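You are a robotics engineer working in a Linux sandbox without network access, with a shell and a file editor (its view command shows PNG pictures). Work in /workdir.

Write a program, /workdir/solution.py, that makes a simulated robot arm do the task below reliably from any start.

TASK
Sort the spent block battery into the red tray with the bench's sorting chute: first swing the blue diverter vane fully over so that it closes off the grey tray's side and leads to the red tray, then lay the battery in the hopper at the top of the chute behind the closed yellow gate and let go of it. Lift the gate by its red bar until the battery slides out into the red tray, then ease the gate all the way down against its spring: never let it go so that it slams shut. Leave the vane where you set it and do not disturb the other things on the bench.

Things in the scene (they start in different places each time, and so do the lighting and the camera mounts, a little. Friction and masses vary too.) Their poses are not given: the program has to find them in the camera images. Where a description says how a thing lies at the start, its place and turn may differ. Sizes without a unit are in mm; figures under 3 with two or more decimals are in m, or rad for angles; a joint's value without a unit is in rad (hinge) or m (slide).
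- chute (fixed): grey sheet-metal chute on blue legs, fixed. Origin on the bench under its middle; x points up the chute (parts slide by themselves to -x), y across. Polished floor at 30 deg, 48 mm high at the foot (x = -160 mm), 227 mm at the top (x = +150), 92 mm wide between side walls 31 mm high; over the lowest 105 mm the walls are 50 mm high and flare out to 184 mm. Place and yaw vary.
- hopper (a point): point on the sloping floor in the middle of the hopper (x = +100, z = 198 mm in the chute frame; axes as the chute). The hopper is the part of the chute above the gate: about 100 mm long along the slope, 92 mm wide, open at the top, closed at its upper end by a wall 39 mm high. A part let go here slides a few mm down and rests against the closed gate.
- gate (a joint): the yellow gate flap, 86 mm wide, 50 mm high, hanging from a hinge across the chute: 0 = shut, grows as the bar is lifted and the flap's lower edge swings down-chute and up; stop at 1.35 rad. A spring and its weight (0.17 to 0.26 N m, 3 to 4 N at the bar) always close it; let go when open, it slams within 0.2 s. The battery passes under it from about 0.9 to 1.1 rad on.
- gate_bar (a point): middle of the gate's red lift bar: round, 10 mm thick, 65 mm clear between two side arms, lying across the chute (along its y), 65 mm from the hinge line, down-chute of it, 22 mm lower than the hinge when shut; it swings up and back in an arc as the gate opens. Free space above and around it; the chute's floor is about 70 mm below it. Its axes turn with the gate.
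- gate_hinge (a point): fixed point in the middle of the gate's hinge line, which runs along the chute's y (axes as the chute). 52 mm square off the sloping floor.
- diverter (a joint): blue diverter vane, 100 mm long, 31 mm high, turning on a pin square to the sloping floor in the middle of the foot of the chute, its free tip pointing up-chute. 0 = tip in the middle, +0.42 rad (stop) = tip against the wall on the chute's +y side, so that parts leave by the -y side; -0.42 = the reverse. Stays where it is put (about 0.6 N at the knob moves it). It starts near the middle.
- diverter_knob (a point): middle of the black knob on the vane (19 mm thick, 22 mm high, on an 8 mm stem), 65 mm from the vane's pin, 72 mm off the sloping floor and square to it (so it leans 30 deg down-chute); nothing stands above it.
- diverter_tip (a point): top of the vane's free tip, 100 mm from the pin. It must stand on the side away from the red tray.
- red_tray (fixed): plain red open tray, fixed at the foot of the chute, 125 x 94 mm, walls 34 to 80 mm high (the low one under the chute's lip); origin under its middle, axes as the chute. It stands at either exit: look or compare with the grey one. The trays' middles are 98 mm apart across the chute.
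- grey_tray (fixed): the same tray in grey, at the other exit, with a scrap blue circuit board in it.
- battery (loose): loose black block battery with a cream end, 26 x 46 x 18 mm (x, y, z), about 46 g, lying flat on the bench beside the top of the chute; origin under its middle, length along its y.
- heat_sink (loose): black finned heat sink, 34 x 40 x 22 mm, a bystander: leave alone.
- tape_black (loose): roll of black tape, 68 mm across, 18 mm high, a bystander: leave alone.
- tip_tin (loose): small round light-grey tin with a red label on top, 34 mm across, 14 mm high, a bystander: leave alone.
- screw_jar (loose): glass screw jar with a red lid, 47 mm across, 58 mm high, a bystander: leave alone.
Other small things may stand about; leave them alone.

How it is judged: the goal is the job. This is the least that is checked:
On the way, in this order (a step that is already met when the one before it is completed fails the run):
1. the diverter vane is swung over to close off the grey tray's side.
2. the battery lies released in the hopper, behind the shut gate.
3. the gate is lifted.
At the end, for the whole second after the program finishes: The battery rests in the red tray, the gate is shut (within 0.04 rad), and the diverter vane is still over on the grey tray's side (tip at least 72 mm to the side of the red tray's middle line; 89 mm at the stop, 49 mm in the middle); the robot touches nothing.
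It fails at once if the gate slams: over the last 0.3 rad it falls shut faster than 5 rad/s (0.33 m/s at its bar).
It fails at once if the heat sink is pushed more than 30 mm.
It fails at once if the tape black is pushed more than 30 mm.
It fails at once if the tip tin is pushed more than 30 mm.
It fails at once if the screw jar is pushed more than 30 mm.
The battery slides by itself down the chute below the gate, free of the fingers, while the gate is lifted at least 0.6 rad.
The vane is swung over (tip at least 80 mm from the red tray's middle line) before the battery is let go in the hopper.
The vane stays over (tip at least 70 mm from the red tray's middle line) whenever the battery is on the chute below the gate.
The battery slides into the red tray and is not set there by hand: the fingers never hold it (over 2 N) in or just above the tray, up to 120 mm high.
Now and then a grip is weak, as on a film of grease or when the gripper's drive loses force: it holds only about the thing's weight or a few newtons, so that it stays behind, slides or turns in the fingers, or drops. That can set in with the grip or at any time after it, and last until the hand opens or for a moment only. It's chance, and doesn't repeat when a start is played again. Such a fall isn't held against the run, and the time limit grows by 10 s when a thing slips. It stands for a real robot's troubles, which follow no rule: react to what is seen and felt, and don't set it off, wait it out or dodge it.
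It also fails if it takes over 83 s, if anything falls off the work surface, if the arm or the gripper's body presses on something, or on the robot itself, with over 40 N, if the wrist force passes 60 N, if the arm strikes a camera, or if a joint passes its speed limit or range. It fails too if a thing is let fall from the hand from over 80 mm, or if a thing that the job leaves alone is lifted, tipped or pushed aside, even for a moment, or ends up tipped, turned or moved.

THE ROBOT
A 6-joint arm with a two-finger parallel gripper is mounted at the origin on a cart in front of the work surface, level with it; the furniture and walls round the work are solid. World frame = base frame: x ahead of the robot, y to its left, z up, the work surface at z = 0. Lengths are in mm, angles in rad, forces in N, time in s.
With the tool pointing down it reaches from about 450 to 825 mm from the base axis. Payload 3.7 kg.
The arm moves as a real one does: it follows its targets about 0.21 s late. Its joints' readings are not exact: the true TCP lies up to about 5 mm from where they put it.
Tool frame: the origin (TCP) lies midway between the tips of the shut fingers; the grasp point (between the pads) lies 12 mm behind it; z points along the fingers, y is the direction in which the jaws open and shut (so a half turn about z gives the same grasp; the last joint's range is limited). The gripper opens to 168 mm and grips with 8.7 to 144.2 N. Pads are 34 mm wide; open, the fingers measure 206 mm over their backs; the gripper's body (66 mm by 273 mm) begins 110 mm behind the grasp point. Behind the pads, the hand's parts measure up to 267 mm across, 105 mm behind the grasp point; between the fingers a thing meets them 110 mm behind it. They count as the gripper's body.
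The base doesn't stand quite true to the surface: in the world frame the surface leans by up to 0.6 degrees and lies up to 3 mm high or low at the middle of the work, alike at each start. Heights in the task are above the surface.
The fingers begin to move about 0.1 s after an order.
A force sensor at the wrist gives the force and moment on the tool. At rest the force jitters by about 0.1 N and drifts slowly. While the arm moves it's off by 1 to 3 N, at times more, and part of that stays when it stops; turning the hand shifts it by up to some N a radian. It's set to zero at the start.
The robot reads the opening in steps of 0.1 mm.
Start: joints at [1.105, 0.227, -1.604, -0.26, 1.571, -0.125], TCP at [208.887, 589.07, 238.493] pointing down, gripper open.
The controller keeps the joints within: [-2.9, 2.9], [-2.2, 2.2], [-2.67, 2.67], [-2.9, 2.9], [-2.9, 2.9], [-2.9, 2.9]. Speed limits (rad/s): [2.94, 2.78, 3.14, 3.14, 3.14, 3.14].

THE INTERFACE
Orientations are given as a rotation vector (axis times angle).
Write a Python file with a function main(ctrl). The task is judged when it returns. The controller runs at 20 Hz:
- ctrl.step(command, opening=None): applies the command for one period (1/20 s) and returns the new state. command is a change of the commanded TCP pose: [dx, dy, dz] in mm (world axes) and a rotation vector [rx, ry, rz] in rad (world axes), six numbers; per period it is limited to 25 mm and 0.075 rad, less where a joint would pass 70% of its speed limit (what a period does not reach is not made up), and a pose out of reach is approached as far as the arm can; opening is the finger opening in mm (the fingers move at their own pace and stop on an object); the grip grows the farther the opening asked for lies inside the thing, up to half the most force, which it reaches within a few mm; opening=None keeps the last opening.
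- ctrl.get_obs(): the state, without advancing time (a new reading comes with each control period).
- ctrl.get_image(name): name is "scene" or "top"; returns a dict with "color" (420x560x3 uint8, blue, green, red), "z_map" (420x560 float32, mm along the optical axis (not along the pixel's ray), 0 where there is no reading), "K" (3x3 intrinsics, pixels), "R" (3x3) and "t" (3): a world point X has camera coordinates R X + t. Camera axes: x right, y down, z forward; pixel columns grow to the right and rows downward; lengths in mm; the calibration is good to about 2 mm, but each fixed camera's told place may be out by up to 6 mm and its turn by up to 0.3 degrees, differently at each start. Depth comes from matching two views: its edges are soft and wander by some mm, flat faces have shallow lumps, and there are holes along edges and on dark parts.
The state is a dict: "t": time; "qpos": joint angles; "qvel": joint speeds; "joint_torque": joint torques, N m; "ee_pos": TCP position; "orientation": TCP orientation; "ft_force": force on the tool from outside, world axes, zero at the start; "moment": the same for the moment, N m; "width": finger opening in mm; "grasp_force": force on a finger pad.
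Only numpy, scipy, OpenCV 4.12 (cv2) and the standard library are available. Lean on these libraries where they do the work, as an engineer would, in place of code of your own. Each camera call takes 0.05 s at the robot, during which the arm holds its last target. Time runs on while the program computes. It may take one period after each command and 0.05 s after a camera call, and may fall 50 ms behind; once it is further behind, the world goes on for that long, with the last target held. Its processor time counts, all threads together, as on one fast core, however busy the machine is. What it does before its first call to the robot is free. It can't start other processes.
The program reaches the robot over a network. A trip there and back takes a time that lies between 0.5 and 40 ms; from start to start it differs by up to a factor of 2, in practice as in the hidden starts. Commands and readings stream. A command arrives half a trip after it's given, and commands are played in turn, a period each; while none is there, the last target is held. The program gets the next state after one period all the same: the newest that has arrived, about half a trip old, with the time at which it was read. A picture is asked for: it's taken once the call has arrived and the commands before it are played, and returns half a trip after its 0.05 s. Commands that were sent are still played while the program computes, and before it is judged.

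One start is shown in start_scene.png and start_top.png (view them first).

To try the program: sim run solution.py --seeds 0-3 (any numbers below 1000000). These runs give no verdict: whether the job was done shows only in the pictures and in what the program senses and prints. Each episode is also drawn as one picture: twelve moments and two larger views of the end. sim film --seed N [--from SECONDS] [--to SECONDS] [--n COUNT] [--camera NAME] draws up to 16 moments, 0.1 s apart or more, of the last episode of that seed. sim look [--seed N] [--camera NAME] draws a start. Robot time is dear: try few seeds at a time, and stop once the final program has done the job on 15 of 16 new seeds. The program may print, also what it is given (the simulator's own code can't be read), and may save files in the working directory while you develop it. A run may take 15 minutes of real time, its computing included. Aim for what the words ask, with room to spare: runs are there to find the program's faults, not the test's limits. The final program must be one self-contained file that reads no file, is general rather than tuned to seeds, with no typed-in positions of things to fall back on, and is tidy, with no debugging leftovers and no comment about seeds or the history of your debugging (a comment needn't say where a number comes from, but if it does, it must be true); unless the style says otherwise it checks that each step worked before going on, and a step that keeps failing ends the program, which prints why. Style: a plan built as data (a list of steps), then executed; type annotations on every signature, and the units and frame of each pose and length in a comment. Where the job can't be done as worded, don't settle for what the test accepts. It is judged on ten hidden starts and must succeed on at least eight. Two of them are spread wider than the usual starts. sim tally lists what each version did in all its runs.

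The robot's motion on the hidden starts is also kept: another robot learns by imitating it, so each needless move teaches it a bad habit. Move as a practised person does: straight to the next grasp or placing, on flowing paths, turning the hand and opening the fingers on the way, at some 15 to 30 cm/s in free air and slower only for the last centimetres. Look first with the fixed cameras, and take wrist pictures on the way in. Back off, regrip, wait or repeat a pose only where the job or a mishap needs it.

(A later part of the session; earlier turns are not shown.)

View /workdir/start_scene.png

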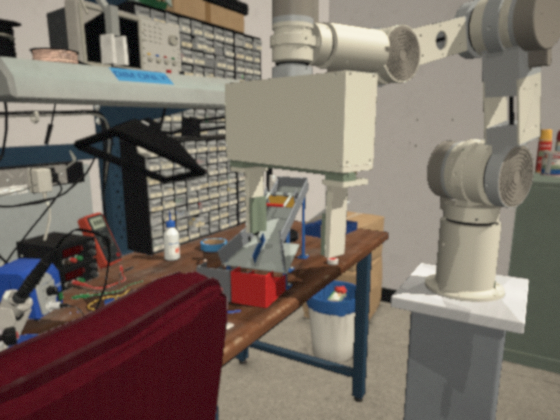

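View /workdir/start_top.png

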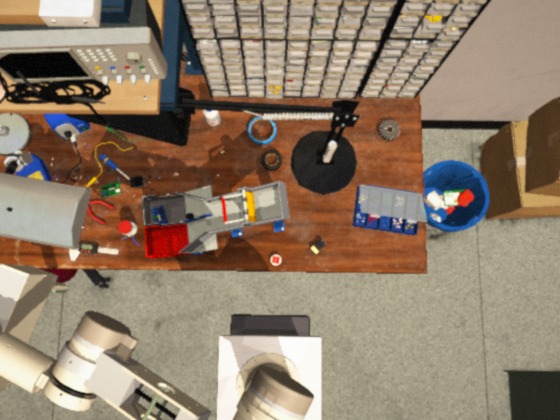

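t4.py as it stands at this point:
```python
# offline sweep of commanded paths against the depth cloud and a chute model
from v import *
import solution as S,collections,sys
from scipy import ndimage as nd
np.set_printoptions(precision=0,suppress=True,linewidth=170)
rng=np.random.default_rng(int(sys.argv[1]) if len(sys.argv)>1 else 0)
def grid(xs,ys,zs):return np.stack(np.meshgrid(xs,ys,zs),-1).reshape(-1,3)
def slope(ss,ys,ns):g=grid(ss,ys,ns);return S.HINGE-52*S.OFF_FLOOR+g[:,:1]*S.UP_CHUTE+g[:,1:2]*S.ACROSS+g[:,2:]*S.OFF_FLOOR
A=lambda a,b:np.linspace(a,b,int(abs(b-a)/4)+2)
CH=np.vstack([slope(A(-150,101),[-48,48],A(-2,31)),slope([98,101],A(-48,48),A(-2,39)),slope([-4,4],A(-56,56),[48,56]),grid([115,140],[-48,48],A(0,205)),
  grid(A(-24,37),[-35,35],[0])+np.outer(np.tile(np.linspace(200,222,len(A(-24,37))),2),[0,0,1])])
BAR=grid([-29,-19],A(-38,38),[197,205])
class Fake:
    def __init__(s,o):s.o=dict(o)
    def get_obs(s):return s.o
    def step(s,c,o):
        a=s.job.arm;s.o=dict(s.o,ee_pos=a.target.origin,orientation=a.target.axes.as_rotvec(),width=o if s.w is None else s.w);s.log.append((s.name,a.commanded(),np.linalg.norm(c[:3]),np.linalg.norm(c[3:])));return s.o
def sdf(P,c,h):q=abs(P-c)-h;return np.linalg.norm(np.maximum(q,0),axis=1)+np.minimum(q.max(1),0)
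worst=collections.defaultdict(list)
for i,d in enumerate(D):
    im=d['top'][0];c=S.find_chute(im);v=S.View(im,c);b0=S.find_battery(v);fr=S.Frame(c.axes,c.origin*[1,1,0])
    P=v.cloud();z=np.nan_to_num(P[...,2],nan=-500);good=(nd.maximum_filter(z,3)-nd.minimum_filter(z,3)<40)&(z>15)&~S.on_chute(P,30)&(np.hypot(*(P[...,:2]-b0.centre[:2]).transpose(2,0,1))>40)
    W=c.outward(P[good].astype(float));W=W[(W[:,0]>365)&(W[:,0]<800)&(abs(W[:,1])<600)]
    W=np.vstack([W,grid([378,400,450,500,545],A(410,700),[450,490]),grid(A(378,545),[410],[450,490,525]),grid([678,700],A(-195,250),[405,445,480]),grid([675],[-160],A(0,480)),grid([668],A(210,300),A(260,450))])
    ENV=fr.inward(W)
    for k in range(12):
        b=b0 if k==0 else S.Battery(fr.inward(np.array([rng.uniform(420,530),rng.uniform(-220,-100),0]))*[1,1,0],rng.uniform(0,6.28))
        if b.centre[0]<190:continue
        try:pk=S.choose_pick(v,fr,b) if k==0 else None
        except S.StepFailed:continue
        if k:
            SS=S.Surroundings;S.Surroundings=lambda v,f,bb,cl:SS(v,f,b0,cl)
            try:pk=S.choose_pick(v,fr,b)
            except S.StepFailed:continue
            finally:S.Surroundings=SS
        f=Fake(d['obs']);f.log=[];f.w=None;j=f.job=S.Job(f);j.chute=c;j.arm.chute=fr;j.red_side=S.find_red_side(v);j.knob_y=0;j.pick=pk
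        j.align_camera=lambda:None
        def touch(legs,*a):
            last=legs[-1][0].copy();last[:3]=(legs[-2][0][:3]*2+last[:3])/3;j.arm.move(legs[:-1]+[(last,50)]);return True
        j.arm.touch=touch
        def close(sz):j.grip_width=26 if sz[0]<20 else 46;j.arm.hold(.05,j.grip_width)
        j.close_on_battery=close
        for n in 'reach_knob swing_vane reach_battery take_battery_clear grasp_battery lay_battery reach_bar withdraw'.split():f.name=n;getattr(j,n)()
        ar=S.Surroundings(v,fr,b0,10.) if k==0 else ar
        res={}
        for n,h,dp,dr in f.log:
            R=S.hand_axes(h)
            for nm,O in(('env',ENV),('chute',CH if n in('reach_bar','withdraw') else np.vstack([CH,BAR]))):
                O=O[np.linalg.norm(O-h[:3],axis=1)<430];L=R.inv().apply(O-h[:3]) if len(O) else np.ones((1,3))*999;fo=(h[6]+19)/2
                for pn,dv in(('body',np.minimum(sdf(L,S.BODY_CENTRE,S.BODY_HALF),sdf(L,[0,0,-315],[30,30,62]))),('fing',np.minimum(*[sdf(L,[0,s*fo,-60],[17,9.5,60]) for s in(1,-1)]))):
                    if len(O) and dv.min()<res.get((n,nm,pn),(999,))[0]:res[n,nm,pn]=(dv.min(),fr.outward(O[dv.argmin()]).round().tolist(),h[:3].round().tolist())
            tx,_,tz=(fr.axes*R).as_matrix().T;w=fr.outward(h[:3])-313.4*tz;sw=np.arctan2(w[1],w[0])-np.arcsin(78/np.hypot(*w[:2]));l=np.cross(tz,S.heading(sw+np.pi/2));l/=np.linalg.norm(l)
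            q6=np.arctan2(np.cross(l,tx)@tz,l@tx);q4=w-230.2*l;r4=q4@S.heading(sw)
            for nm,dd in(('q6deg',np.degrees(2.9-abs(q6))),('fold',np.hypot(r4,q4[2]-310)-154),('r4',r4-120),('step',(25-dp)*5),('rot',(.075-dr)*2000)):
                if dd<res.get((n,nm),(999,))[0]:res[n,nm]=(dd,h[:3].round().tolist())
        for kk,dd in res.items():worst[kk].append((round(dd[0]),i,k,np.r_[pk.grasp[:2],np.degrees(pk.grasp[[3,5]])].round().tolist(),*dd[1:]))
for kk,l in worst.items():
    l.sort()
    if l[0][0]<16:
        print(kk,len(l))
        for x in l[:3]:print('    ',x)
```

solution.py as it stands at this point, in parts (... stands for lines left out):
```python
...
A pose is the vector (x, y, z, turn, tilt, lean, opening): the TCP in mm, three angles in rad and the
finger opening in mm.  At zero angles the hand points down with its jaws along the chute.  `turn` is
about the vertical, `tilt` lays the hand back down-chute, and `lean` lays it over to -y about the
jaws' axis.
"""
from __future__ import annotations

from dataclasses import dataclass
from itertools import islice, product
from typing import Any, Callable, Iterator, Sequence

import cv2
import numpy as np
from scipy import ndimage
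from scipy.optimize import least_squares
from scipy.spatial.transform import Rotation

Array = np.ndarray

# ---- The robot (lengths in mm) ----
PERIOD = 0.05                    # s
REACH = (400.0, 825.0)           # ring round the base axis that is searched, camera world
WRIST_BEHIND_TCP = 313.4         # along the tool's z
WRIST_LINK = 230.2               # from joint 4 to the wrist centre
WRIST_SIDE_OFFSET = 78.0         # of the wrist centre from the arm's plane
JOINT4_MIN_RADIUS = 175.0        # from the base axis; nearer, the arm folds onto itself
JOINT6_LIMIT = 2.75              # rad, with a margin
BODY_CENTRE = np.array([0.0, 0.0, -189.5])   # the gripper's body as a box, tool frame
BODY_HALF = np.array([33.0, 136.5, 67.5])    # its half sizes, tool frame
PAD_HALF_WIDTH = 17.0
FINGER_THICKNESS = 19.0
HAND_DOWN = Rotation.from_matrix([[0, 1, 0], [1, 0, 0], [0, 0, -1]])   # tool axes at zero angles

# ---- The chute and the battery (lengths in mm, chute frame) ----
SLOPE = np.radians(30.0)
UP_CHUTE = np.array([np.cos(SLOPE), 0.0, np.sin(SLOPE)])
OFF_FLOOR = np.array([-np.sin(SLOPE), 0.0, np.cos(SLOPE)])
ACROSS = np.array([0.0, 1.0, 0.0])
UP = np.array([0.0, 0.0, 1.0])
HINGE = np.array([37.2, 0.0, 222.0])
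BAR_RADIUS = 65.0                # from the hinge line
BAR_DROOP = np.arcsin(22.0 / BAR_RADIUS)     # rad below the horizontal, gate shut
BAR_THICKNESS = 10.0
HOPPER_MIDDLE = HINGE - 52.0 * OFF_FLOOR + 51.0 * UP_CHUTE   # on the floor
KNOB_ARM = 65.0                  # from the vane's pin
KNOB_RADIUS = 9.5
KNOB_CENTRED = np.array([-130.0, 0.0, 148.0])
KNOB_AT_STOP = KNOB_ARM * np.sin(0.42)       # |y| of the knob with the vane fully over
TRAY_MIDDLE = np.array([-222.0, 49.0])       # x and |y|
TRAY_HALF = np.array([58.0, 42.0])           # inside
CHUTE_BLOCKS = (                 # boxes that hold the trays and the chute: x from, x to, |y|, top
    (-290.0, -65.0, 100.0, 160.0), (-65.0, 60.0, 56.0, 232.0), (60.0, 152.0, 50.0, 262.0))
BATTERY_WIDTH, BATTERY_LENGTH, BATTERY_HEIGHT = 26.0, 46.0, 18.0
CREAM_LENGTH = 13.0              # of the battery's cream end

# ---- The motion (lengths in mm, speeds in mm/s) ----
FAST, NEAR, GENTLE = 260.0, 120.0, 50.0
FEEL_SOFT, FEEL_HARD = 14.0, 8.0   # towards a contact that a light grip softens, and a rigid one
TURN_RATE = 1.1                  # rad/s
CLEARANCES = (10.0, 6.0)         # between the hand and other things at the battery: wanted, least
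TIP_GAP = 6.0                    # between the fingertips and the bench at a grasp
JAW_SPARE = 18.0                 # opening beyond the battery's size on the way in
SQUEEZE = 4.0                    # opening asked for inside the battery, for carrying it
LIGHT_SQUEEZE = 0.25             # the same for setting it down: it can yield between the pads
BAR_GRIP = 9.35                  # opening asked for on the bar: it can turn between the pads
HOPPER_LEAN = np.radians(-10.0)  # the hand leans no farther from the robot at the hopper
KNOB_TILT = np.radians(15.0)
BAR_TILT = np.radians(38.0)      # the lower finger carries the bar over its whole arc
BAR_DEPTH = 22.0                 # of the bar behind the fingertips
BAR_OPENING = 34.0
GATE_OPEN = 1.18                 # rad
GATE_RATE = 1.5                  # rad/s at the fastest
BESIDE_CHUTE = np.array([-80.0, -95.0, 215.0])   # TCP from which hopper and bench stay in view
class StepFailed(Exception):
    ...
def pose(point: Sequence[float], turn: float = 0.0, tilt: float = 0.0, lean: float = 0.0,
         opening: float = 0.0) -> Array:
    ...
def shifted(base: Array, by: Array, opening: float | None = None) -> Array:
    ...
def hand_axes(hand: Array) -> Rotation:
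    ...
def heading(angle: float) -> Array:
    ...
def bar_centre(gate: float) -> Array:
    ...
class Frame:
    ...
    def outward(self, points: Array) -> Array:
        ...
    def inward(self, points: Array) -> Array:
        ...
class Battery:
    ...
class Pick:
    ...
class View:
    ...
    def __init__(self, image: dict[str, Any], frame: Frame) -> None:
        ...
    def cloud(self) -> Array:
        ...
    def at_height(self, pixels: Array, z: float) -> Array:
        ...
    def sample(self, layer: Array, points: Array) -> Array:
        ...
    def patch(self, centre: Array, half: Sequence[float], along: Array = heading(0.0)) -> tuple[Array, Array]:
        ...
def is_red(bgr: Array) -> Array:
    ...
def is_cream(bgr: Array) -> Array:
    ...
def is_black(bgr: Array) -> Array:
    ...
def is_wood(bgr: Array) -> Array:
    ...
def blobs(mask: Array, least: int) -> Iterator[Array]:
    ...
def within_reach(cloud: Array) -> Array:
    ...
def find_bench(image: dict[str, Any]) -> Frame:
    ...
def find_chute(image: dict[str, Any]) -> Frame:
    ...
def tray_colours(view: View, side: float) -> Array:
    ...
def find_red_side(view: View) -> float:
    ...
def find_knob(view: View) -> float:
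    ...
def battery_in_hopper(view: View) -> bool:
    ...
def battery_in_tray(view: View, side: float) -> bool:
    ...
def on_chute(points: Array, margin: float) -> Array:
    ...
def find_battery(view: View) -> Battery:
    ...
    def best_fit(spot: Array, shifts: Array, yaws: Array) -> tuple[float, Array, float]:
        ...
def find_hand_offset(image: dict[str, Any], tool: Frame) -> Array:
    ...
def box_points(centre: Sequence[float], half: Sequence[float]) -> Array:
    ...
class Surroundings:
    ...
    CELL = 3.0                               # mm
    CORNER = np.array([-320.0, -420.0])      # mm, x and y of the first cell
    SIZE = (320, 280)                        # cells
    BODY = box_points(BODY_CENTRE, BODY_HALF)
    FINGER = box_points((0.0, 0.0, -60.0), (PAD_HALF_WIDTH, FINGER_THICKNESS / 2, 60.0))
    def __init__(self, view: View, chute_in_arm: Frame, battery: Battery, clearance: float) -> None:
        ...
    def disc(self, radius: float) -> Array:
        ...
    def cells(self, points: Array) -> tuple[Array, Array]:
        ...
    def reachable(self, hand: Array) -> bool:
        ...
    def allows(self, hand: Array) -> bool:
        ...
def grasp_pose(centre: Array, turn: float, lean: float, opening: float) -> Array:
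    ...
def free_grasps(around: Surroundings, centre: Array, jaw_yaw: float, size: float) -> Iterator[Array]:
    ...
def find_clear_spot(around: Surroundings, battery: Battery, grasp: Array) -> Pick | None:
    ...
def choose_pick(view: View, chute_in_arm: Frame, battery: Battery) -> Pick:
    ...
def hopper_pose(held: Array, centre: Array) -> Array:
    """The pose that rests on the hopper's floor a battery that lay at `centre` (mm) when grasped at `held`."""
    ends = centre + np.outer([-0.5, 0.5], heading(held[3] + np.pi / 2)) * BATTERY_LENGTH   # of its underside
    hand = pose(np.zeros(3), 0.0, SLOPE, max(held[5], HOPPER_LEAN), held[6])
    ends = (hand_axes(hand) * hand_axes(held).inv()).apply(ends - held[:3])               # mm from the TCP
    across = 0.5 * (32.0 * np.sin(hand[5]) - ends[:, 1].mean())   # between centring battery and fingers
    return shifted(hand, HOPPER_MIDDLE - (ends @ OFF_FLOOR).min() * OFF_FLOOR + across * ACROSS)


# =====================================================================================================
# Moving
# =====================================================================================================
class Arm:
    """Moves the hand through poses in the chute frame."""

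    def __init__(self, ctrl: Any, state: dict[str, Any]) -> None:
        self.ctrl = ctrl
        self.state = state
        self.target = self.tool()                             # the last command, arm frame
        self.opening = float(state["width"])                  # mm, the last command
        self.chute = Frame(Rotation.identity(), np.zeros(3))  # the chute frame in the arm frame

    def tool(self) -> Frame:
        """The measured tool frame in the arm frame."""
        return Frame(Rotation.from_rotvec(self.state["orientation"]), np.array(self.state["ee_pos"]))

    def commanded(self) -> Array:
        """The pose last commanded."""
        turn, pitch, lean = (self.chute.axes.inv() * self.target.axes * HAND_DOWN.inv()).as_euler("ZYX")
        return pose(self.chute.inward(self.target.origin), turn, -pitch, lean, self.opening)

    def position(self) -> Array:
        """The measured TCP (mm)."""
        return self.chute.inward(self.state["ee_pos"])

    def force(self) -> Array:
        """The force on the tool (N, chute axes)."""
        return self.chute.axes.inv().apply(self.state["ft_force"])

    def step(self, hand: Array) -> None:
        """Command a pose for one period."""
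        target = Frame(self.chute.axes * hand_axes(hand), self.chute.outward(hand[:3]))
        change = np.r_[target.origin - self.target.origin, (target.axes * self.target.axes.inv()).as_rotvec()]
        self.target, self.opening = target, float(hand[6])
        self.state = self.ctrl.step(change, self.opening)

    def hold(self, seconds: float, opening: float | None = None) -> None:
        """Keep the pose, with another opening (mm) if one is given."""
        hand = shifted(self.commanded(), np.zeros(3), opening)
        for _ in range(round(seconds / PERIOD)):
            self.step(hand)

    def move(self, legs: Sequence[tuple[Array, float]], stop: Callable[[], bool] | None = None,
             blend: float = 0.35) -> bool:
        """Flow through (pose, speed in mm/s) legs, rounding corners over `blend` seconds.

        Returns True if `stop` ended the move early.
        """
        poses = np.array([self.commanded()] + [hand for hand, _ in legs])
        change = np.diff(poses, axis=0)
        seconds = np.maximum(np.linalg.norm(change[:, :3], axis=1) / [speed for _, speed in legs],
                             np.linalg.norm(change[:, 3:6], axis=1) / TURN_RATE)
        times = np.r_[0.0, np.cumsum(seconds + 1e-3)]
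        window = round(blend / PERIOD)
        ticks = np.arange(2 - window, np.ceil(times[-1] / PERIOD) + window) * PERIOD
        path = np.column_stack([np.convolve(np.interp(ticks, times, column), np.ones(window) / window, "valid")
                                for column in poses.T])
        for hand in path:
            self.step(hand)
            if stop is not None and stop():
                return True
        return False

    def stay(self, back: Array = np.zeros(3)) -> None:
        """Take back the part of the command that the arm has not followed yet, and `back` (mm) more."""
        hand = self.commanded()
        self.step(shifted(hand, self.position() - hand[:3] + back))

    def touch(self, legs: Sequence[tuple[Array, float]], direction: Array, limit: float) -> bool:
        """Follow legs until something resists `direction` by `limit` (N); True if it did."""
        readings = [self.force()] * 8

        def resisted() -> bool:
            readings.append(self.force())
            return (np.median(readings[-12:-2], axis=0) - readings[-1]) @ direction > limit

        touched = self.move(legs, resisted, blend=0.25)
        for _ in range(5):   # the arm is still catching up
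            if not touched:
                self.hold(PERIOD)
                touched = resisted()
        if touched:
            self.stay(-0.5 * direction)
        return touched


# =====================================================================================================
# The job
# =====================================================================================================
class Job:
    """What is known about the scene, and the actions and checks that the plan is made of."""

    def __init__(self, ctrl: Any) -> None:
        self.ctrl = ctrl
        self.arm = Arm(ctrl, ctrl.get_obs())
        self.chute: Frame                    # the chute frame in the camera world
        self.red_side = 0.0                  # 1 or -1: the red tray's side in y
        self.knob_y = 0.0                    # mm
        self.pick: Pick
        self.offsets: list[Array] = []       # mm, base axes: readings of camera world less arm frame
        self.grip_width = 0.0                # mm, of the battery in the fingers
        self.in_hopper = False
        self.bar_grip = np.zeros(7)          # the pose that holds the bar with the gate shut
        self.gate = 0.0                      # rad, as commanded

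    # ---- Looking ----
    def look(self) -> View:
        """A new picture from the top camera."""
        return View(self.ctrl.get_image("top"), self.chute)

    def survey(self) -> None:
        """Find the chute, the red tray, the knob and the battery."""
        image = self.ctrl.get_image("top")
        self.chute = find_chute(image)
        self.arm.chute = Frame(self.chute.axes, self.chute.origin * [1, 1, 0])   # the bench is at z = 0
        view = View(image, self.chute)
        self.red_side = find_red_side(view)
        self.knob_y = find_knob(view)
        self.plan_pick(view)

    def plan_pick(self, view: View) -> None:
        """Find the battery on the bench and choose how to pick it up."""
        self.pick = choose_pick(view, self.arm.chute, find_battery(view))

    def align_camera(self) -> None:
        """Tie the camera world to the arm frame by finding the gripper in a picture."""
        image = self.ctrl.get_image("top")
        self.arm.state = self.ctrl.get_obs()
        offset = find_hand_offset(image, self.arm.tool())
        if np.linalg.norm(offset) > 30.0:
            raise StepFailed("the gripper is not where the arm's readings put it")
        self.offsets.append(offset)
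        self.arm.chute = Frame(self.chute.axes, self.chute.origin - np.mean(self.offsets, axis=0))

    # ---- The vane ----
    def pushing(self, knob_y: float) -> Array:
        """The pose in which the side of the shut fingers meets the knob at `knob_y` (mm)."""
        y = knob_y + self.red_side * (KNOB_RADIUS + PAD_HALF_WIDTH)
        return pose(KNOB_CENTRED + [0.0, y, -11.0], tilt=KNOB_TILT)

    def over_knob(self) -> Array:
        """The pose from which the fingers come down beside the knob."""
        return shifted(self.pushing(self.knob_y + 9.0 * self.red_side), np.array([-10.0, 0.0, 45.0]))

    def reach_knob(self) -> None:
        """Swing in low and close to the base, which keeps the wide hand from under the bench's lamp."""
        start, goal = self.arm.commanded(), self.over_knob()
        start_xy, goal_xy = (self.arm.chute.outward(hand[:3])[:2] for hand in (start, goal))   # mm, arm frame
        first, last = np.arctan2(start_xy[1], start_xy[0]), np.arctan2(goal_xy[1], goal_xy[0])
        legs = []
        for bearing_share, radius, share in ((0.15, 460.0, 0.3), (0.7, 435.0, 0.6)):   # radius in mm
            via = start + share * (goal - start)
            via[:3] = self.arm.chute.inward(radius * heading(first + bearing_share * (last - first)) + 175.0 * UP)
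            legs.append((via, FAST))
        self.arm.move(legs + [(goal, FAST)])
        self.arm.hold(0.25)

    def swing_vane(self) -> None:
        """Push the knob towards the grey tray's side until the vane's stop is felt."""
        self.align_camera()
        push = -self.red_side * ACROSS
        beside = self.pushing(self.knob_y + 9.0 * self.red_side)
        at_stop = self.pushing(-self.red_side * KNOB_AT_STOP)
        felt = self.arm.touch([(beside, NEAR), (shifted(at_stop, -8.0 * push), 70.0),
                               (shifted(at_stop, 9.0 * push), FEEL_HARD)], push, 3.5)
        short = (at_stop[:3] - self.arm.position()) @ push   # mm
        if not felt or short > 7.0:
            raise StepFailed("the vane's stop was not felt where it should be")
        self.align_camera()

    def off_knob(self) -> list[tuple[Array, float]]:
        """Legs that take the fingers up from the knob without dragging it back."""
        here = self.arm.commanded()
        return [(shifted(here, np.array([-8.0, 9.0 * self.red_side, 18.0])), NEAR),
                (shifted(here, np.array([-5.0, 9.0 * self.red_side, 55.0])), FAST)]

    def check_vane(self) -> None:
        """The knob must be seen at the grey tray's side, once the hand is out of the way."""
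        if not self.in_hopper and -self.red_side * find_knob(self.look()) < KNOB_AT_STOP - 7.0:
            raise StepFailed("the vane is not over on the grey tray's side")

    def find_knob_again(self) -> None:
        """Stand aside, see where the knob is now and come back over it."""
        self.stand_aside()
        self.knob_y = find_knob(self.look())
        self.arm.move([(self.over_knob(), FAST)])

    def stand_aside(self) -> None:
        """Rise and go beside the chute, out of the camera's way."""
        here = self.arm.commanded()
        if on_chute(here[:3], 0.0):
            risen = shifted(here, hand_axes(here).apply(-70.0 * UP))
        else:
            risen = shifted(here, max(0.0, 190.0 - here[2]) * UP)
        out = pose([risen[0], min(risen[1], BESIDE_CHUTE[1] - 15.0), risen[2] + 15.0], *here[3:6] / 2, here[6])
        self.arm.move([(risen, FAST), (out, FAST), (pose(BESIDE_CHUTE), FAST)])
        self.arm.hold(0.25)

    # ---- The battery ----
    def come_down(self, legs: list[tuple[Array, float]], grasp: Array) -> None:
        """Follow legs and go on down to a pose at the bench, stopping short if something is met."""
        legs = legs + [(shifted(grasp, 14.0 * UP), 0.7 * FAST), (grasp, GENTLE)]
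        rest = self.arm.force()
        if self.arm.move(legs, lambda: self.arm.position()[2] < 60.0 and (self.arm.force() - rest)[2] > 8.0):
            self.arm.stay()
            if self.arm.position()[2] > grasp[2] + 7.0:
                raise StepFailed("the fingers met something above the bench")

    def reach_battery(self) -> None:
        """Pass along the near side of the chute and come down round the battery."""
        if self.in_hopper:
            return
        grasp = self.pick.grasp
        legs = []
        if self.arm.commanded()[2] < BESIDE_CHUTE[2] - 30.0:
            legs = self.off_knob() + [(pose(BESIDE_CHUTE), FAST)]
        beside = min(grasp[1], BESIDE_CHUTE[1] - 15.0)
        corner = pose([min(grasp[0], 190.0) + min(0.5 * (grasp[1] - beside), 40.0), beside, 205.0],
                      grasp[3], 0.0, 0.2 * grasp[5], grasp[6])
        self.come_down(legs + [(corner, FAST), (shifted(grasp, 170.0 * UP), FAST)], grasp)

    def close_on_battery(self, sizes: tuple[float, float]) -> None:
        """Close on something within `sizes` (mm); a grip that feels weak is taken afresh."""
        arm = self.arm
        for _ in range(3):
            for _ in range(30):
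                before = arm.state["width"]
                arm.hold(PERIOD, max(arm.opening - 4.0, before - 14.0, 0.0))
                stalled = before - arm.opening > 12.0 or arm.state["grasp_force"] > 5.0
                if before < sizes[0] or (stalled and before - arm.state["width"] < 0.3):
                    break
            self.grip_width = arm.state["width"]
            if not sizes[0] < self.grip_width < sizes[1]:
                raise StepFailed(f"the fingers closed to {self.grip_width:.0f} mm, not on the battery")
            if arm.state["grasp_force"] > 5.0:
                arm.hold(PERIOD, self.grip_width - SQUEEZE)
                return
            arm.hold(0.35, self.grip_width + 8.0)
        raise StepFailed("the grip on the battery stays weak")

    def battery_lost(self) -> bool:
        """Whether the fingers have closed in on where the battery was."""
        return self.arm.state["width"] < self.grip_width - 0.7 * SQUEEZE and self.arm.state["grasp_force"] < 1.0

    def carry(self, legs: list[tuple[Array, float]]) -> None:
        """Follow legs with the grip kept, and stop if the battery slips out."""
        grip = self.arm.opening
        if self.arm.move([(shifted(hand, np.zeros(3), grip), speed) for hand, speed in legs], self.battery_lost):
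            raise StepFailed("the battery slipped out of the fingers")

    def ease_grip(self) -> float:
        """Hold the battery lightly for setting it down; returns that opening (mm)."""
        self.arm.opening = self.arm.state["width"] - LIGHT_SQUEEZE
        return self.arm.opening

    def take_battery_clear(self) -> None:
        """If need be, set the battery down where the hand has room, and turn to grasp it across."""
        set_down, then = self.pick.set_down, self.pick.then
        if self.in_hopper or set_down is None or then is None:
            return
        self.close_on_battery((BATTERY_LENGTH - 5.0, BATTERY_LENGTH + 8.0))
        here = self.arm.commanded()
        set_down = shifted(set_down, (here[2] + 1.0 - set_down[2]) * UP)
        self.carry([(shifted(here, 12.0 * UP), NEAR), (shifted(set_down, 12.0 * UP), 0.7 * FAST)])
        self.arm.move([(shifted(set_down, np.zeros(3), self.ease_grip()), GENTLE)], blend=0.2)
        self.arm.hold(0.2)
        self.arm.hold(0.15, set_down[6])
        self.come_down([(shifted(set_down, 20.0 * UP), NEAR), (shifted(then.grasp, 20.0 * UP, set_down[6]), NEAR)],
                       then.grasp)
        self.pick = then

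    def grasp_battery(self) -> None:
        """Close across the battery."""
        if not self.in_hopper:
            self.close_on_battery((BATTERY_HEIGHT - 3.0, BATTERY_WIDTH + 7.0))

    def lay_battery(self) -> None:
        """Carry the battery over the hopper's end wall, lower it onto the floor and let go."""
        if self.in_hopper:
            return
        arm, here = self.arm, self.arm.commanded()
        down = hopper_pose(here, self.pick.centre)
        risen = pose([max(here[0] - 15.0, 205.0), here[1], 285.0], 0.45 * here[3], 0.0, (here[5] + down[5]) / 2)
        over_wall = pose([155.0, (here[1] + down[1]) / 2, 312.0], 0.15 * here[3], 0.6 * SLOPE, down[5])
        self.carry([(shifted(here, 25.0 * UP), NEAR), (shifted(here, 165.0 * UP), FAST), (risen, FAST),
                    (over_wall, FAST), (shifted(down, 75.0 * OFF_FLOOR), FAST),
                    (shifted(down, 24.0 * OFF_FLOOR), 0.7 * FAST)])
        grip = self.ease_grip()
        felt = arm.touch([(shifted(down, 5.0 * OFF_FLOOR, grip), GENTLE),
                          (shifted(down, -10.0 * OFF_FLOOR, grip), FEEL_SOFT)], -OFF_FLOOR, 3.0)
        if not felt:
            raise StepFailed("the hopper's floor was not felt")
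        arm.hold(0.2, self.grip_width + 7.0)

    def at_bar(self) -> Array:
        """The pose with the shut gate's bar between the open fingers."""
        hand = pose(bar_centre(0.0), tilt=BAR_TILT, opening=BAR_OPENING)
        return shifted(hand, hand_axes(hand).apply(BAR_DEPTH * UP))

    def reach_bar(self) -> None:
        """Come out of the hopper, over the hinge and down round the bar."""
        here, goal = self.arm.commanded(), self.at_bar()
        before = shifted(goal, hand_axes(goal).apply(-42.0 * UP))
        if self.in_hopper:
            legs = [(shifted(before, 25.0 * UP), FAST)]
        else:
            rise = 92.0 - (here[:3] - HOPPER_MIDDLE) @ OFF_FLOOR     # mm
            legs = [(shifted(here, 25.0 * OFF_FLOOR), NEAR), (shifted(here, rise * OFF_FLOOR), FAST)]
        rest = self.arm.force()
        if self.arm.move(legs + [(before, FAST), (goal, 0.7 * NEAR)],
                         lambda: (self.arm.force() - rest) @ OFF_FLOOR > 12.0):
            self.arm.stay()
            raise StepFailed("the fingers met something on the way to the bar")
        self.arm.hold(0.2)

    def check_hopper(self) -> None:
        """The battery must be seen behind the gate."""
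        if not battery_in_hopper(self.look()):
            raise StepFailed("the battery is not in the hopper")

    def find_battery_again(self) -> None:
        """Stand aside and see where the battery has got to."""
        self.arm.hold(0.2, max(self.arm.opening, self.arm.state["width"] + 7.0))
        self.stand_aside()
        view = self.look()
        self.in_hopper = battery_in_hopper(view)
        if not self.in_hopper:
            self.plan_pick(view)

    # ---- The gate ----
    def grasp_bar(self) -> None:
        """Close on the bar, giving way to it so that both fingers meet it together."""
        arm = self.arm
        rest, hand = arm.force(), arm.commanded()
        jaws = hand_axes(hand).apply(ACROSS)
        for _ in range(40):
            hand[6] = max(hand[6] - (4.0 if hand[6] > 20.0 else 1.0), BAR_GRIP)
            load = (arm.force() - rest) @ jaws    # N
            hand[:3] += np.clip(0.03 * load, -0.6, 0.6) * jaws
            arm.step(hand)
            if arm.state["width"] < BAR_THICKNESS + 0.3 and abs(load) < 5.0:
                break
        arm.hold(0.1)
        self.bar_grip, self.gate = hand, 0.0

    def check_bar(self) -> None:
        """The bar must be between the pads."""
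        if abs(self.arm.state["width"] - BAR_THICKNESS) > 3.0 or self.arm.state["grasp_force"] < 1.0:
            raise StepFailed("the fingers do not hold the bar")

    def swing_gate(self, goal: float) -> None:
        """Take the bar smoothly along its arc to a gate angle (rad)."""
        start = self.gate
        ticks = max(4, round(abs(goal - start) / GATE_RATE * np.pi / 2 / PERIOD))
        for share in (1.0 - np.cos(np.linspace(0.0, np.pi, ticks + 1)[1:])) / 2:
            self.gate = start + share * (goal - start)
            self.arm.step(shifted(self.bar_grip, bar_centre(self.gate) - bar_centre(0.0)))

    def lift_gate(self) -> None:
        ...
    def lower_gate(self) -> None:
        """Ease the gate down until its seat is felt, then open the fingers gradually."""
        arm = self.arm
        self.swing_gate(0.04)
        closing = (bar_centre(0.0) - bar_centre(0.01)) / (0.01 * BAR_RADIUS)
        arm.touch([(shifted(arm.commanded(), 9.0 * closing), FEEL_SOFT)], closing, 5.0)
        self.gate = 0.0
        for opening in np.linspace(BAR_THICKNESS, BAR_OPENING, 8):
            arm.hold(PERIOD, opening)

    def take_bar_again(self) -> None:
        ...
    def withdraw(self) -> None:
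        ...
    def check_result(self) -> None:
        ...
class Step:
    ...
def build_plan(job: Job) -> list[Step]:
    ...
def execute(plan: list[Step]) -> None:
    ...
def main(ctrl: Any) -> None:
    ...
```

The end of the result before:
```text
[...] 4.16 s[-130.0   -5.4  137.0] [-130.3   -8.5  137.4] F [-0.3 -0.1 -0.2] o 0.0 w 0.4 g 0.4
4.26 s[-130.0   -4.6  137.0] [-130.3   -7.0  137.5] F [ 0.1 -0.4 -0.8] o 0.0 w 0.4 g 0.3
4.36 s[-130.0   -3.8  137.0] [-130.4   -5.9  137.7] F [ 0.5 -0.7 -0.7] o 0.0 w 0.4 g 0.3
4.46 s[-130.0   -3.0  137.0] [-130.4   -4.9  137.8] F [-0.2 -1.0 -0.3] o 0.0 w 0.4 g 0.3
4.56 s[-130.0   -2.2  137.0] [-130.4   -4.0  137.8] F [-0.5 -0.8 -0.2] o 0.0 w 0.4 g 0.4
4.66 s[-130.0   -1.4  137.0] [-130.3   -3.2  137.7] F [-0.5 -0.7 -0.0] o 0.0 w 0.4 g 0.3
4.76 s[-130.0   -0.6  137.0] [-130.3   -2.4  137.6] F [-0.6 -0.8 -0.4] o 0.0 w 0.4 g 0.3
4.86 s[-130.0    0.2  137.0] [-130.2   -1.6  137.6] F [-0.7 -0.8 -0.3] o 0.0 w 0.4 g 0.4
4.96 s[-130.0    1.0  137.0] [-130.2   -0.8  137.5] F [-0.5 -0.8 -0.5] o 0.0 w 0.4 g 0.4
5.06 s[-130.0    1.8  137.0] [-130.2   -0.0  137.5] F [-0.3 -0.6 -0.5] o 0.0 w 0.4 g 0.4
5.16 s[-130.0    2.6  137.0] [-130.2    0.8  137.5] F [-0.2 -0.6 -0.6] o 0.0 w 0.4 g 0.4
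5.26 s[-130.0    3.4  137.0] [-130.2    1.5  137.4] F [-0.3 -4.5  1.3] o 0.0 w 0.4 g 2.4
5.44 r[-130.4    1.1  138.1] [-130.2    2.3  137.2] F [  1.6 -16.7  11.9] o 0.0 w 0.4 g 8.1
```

```bash
cd /workdir; python3 - <<'E'
s=open('solution.py').read()
def rep(a,b):
    global s
    assert s.count(a)==1,(s.count(a),a);s=s.replace(a,b)
def between(a,b,new):
    global s
    i=s.index(a);j=s.index(b,i);s=s[:i]+new+s[j:]
rep("from dataclasses","from collections import deque\nfrom dataclasses")
rep("-189.5])","-188.7])");rep("136.5, 67.5])","136.5, 66.7])")
rep("PERIOD = 0.05                    # s\n","PERIOD = 0.05                    # s\nLONGEST_STEP = 13.0              # per period; the controller follows this much in full\n")
rep("= 14.0, 8.0 ","= 12.0, 8.0 ")
rep("BAR_GRIP = 9.35                  # opening asked for on the bar: it can turn between the pads\n","BAR_GRIP = (8.2, 9.1, 9.6)       # opening asked for on the bar: least, first, most\nBAR_GRIP_FORCE = 16.0            # N; firm, yet the bar can turn between the pads\n")
rep("        self.chute = Frame(Rotation.identity(), np.zeros(3))  # the chute frame in the arm frame\n","        self.chute = Frame(Rotation.identity(), np.zeros(3))  # the chute frame in the arm frame\n        self.forces = deque([np.zeros(3)] * 12, maxlen=12)    # N, chute axes: the latest readings\n")
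rep("        self.state = self.ctrl.step(change, self.opening)\n","        self.state = self.ctrl.step(change, self.opening)\n        self.forces.append(self.force())\n")
rep("    def step(self, hand",'''    def resisted(self, direction: Array, limit: float) -> bool:
        """Whether the force against `direction` has just risen by over `limit` (N)."""
        readings = np.array(self.forces)
        return bool((np.median(readings[:-2], axis=0) - readings[-1]) @ direction > limit)

    def step(self, hand''')
between("    def stay(self","# ======",'''    def stay(self, back: Array = np.zeros(3)) -> None:
        """Take back the part of the command that the arm has not followed yet, and `back` (mm) more."""
        hand = self.commanded()
        lead = self.position() - hand[:3] + back   # mm
        steps = int(np.linalg.norm(lead) / LONGEST_STEP) + 1
        for done in range(1, steps + 1):
            self.step(shifted(hand, lead * done / steps))

    def touch(self, legs: Sequence[tuple[Array, float]], direction: Array, limit: float) -> bool:
        """Follow legs until something resists `direction` by `limit` (N); True if it did."""
        touched = self.move(legs, lambda: self.resisted(direction, limit), blend=0.25)
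        for _ in range(5):   # the arm is still catching up
            if not touched:
                self.hold(PERIOD)
                touched = self.resisted(direction, limit)
        if touched:
            self.stay(-0.5 * direction)
        return touched


''')
rep('''        rest = self.arm.force()
        if self.arm.move(legs, lambda: self.arm.position()[2] < 60.0 and (self.arm.force() - rest)[2] > 8.0):''','''        if self.arm.move(legs, lambda: self.arm.position()[2] < 130.0 and self.arm.resisted(-UP, 8.0)):''')
rep('''        rest = self.arm.force()
        if self.arm.move(legs + [(before, FAST), (goal, 0.7 * NEAR)],
                         lambda: (self.arm.force() - rest) @ OFF_FLOOR > 12.0):''','''        if self.arm.move(legs + [(before, FAST), (goal, 0.7 * NEAR)],
                         lambda: self.arm.position()[0] < HINGE[0] and self.arm.resisted(-OFF_FLOOR, 8.0)):''')
rep("-8.0 * push), 70.0)","-6.5 * push), 70.0)")
between("    def grasp_bar","    def check_bar",'''    def grasp_bar(self) -> None:
        """Close on the bar; when one finger meets it first, shift so that both share it."""
        arm = self.arm
        rest, hand = arm.force(), arm.commanded()
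        jaws = hand_axes(hand).apply(ACROSS)
        load = 0.0   # N, along the jaws
        for _ in range(30):
            hand[6] = max(hand[6] - (4.0 if hand[6] > 20.0 else 1.0), BAR_GRIP[1])
            arm.step(hand)
            load = (arm.force() - rest) @ jaws
            if abs(load) > 3.0 or arm.state["width"] < BAR_THICKNESS + 0.3:
                break
        off_middle = np.copysign(max(0.0, arm.state["width"] - BAR_THICKNESS) / 2, load)   # mm
        arm.step(shifted(hand, off_middle * jaws))
        self.bar_grip, self.gate = shifted(hand, off_middle * jaws, BAR_GRIP[1]), 0.0
        arm.hold(0.3, BAR_GRIP[1])

''')
rep('''            self.arm.step(shifted(self.bar_grip''','''            loosen = np.clip(0.003 * (self.arm.state["grasp_force"] - BAR_GRIP_FORCE), -0.05, 0.05)   # mm
            self.bar_grip[6] = np.clip(self.bar_grip[6] + loosen, BAR_GRIP[0], BAR_GRIP[2])
            self.arm.step(shifted(self.bar_grip''')
rep('''to a gate angle (rad)."""
        start = self.gate''','''to a gate angle (rad), keeping the grip's force."""
        start = self.gate''')
rep("self.swing_gate(0.04)","self.swing_gate(0.02)");rep("9.0 * closing), FEEL_SOFT)], closing, 5.0)","8.0 * closing), FEEL_HARD)], closing, 4.0)")
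open('solution.py','w').write(s)
t=open('t4.py').read()
t=t.replace("            for nm,dd in(('q6deg'","""            D2=r4**2+(q4[2]-309.6)**2;q3=np.arccos(np.clip((D2-334.6**2-325.7**2)/(2*334.6*325.7),-1,1));q2=np.arctan2(r4,q4[2]-309.6)-np.arctan2(325.7*np.sin(q3),334.6+325.7*np.cos(q3));q44=np.arctan2(l@S.heading(sw),l[2])-q2-q3;q5=np.arcsin(tz@S.heading(sw+np.pi/2))
            q=np.array([sw,q2,q3,q44,q5,q6]);spd=0 if h is f.log[0][1] else (abs(q-qp)*20/[2.94,2.78,3.14,3.14,3.14,3.14]).max();qp=q
            for nm,dd in(('speed',70-100*spd),('q6deg'""")
open('t4.py','w').write(t)
E
python3 t4.py 2 > o.txt; grep -A3 -E "speed|fold|rot|step" o.txt; cat solution.py tail.py > dev.py; sim run dev.py --seeds 5-8
```

```text
('reach_battery', 'speed') 125
     (-17, 1, 4, [256.0, -69.0, -15.0, 30.0], [240.0, -83.0, 191.0])
     (-10, 1, 9, [263.0, -87.0, -19.0, 25.0], [238.0, -97.0, 192.0])
     (1, 10, 4, [233.0, -3.0, 17.0, 30.0], [232.0, -39.0, 191.0])
--
('lay_battery', 'speed') 125
     (14, 4, 5, [269.0, -40.0, 78.0, 0.0], [186.0, -26.0, 304.0])
     (15, 6, 1, [253.0, -52.0, 51.0, 0.0], [192.0, -37.0, 300.0])
     (16, 2, 1, [252.0, -87.0, 86.0, 0.0], [179.0, -56.0, 304.0])
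--
('reach_bar', 'speed') 125
     (-17, 1, 4, [256.0, -69.0, -15.0, 30.0], [14.0, 6.0, 250.0])
     (-15, 6, 4, [233.0, 12.0, 24.0, 30.0], [24.0, 8.0, 257.0])
     (-15, 10, 4, [233.0, -3.0, 17.0, 30.0], [24.0, 5.0, 257.0])
seed 5: ran (28.22 s, 0.21 s of it while the program computed)
  peaks (forces smoothed over 0.04 s; joint_speed as a share of its limit): {'wrist_N': 32.19, 'joint_speed': 0.5}
  printed:
     0.00 survey the bench [-534.4 -346.2  242.9] w 168.0 g 0.0 [0. 0. 0.]  (array([197., -19.,   9., 106.,  10.]), True, array([517.,  30.,  -1.]), 1.0)
     3.27 reach the knob [-140.6   35.4  181.5] w 0.4 g 0.0 [-0.   0.7  0.2]  
     5.29 swing the vane [-130.3    0.3  138.2] w 0.4 g 9.8 [ -2.4  19.3 -17.9] [[1.6, 3.5, -4.4], [-0.1, 4.1, -3.4]] 
     9.59 reach the battery [196.4 -18.6  15.9] w 67.6 g 0.0 [ 0.7 -0.5 -0. ]  
     9.59 check the vane [196.4 -18.6  15.9] w 67.6 g 0.0 [ 0.7 -0.5 -0. ]  
    14.03 take the battery clear [209.8 -80.5  10.9] w 44.1 g 0.0 [ 0.1  0.6 -0.7]  
    14.53 grasp the battery [209.8 -79.8   7.1] w 25.8 g 72.1 [-0.4 -0.8  5.1]  
    18.43 lay the battery in the hopper [104.5   0.4 208.1] w 30.8 g 0.1 [-0.5  0.5 -0.9]  
    20.32 reach the bar [-11.    0.1 184.6] w 34.0 g 0.0 [-0.   0.9 -0.8]  
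    21.25 grasp the bar [-12.8  -0.2 181.1] w 9.3 g 7.8 [-7.9  2.6  1.2]  
    22.90 lift the gate [  2.7  -0.2 250.7] w 9.5 g 9.4 [-12.2  -4.    4.5]  
    25.38 ease the gate down [-11.8   0.  180. ] w 23.5 g 0.0 [-0.4  0.7 -0.3]  
    26.83 withdraw [ 20.5   0.6 310. ] w 34.0 g 0.0 [1.9 0.5 0.8]  
    DONE
    /workdir/exp/r_517_30.pkl
seed 6: ran (23.64 s, 0.07 s of it while the program computed)
  peaks (forces smoothed over 0.04 s; joint_speed as a share of its limit): {'wrist_N': 23.32, 'joint_speed': 0.36}
  printed:
     0.00 survey the bench [-487.8 -314.3  243.4] w 168.0 g 0.0 [0. 0. 0.]  (array([200., -31.,   9., -72., -10.]), False, array([510.,  90.,   0.]), 1.0)
     3.04 reach the knob [-140.3   35.5  181.7] w 0.4 g 0.0 [ 0.5  0.6 -0.3]  
     5.26 swing the vane [-130.6   -1.3  138. ] w 0.4 g 9.2 [ -2.2  17.9 -16.4] [[-0.7, 3.1, -1.3], [-2.6, 4.0, -0.9]] 
     9.06 reach the battery [199.8 -30.6  14.4] w 43.9 g 0.0 [ 1.5  0.  -0.3]  
     9.06 check the vane [199.8 -30.6  14.4] w 43.9 g 0.0 [ 1.5  0.  -0.3]  
     9.06 take the battery clear [199.8 -30.6  14.4] w 43.9 g 0.0 [ 1.5  0.  -0.3]  
     9.64 grasp the battery [200.2 -30.6  10. ] w 25.7 g 72.1 [ 1.1 -1.9  6.2]  
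    13.79 lay the battery in the hopper [102.6  -3.9 211. ] w 30.7 g 0.1 [ 0.7  0.1 -0.3]  
    15.69 reach the bar [-11.4   0.2 184.6] w 34.0 g 0.0 [ 0.9  0.4 -0. ]  
    16.62 grasp the bar [-12.9  -0.2 181.1] w 9.3 g 4.9 [-8.1  5.9 -1.3]  
    18.27 lift the gate [  3.8  -0.6 249.9] w 8.9 g 11.7 [-5.8 -2.2  1.3]  
    20.80 ease the gate down [-11.6   0.  179.8] w 23.5 g 0.0 [0.8 0.4 0.2]  
    22.25 withdraw [ 20.4   0.7 310.2] w 34.0 g 0.0 [2.2 0.5 1.1]  
    DONE
    /workdir/exp/r_510_90.pkl
seed 7: ran (23.76 s, 0.07 s of it while the program computed)
  peaks (forces smoothed over 0.04 s; joint_speed as a share of its limit): {'wrist_N': 34.45, 'joint_speed': 0.57}
  printed:
     0.00 survey the bench [-513.  -324.   243.4] w 168.0 g 0.0 [0. 0. 0.]  (array([227., -11.,   6.,  76.,   0.]), False, array([480.,  44.,   7.]), 1.0)
     2.98 reach the knob [-140.6   29.5  181.9] w 0.4 g 0.0 [ 0.8  0.1 -0.2]  
     5.37 swing the vane [-130.1   -2.5  137.6] w 0.4 g 8.4 [ -1.8  15.6 -15.2] [[-2.1, 4.7, 3.5], [-1.4, 4.6, 3.1]] 
     9.22 reach the battery [227.3 -10.7  11.4] w 43.9 g 0.0 [ 0.1  0.2 -1. ]  
     9.22 check the vane [227.3 -10.7  11.4] w 43.9 g 0.0 [ 0.1  0.2 -1. ]  
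     9.22 take the battery clear [227.3 -10.7  11.4] w 43.9 g 0.0 [ 0.1  0.2 -1. ]  
     9.79 grasp the battery [227.4 -10.5   7.3] w 25.8 g 72.1 [-1.1 -2.2  7.5]  
    14.04 lay the battery in the hopper [104.6   0.1 207.7] w 31.1 g 0.1 [ 0.7 -0.5 -0.4]  
    15.94 reach the bar [-11.    0.1 184.6] w 34.0 g 0.0 [ 0.3 -0.4 -0.1]  
    16.81 grasp the bar [-13.3  -0.1 180.9] w 9.5 g 10.2 [-8.6  3.8  0.5]  
    18.46 lift the gate [  2.6   0.2 251.1] w 9.6 g 10.9 [-11.2  -3.7   6.9]  
    20.93 ease the gate down [-12.1   0.2 180. ] w 24.1 g 0.0 [ 0.3 -0.2  0.3]  
    22.38 withdraw [ 20.4   0.6 310.2] w 34.0 g 0.0 [ 2.2 -0.1  1.3]  
    DONE
    /workdir/exp/r_480_44.pkl
seed 8: ran (28.07 s, 0.09 s of it while the program computed)
  peaks (forces smoothed over 0.04 s; joint_speed as a share of its limit): {'wrist_N': 21.69, 'joint_speed': 0.51}
  printed:
     0.00 survey the bench [-451.4 -368.2  241.6] w 168.0 g 0.0 [0. 0. 0.]  (array([205., -33.,   6.,  64.,   0.]), True, array([514.,  91.,  -2.]), 1.0)
     3.10 reach the knob [-140.    27.9  181.8] w 0.4 g 0.0 [-0.7 -0.1 -0.1]  
     5.04 swing the vane [-130.4   -0.1  137.9] w 0.4 g 8.0 [ -4.5  14.5 -13.8] [[1.3, 1.7, -2.0], [-0.4, 2.5, -1.7]] 
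     8.79 reach the battery [205.2 -32.7  12.4] w 63.9 g 0.0 [-0.6 -0.3 -0.5]  
     8.79 check the vane [205.2 -32.7  12.4] w 63.9 g 0.0 [-0.6 -0.3 -0.5]  
    13.46 take the battery clear [235.3 -78.1  10.4] w 44.1 g 0.0 [-1.  -0.8 -0.4]  
    13.96 grasp the battery [235.5 -77.7   7.2] w 25.8 g 72.1 [-2.1 -2.6  7. ]  
    18.11 lay the battery in the hopper [106.1   1.  206. ] w 31.1 g 2.6 [-2.1  0.2  5.3]  
    20.06 reach the bar [-11.    0.2 184.4] w 34.0 g 0.0 [-1.4 -0.7 -0.4]  
    21.13 grasp the bar [-11.5  -0.1 182.3] w 9.2 g 3.7 [-9.5  2.8 -0. ]  
    22.78 lift the gate [  5.2  -0.5 251.2] w 8.8 g 10.9 [-7.2 -2.3  0.1]  
    25.25 ease the gate down [-10.8   0.  181.2] w 24.1 g 0.0 [-1.6 -0.2 -0.1]  
    26.70 withdraw [ 20.3   1.4 311.2] w 34.0 g 0.0 [-0.4 -0.5  1.4]  
    DONE
    /workdir/exp/r_514_91.pkl
seed 5 drawn, picture: /workdir/pics/film_24_5.png
seed 6 drawn, picture: /workdir/pics/film_24_6.png
seed 7 drawn, picture: /workdir/pics/film_24_7.png
seed 8 drawn, picture: /workdir/pics/film_24_8.png
4 run
```

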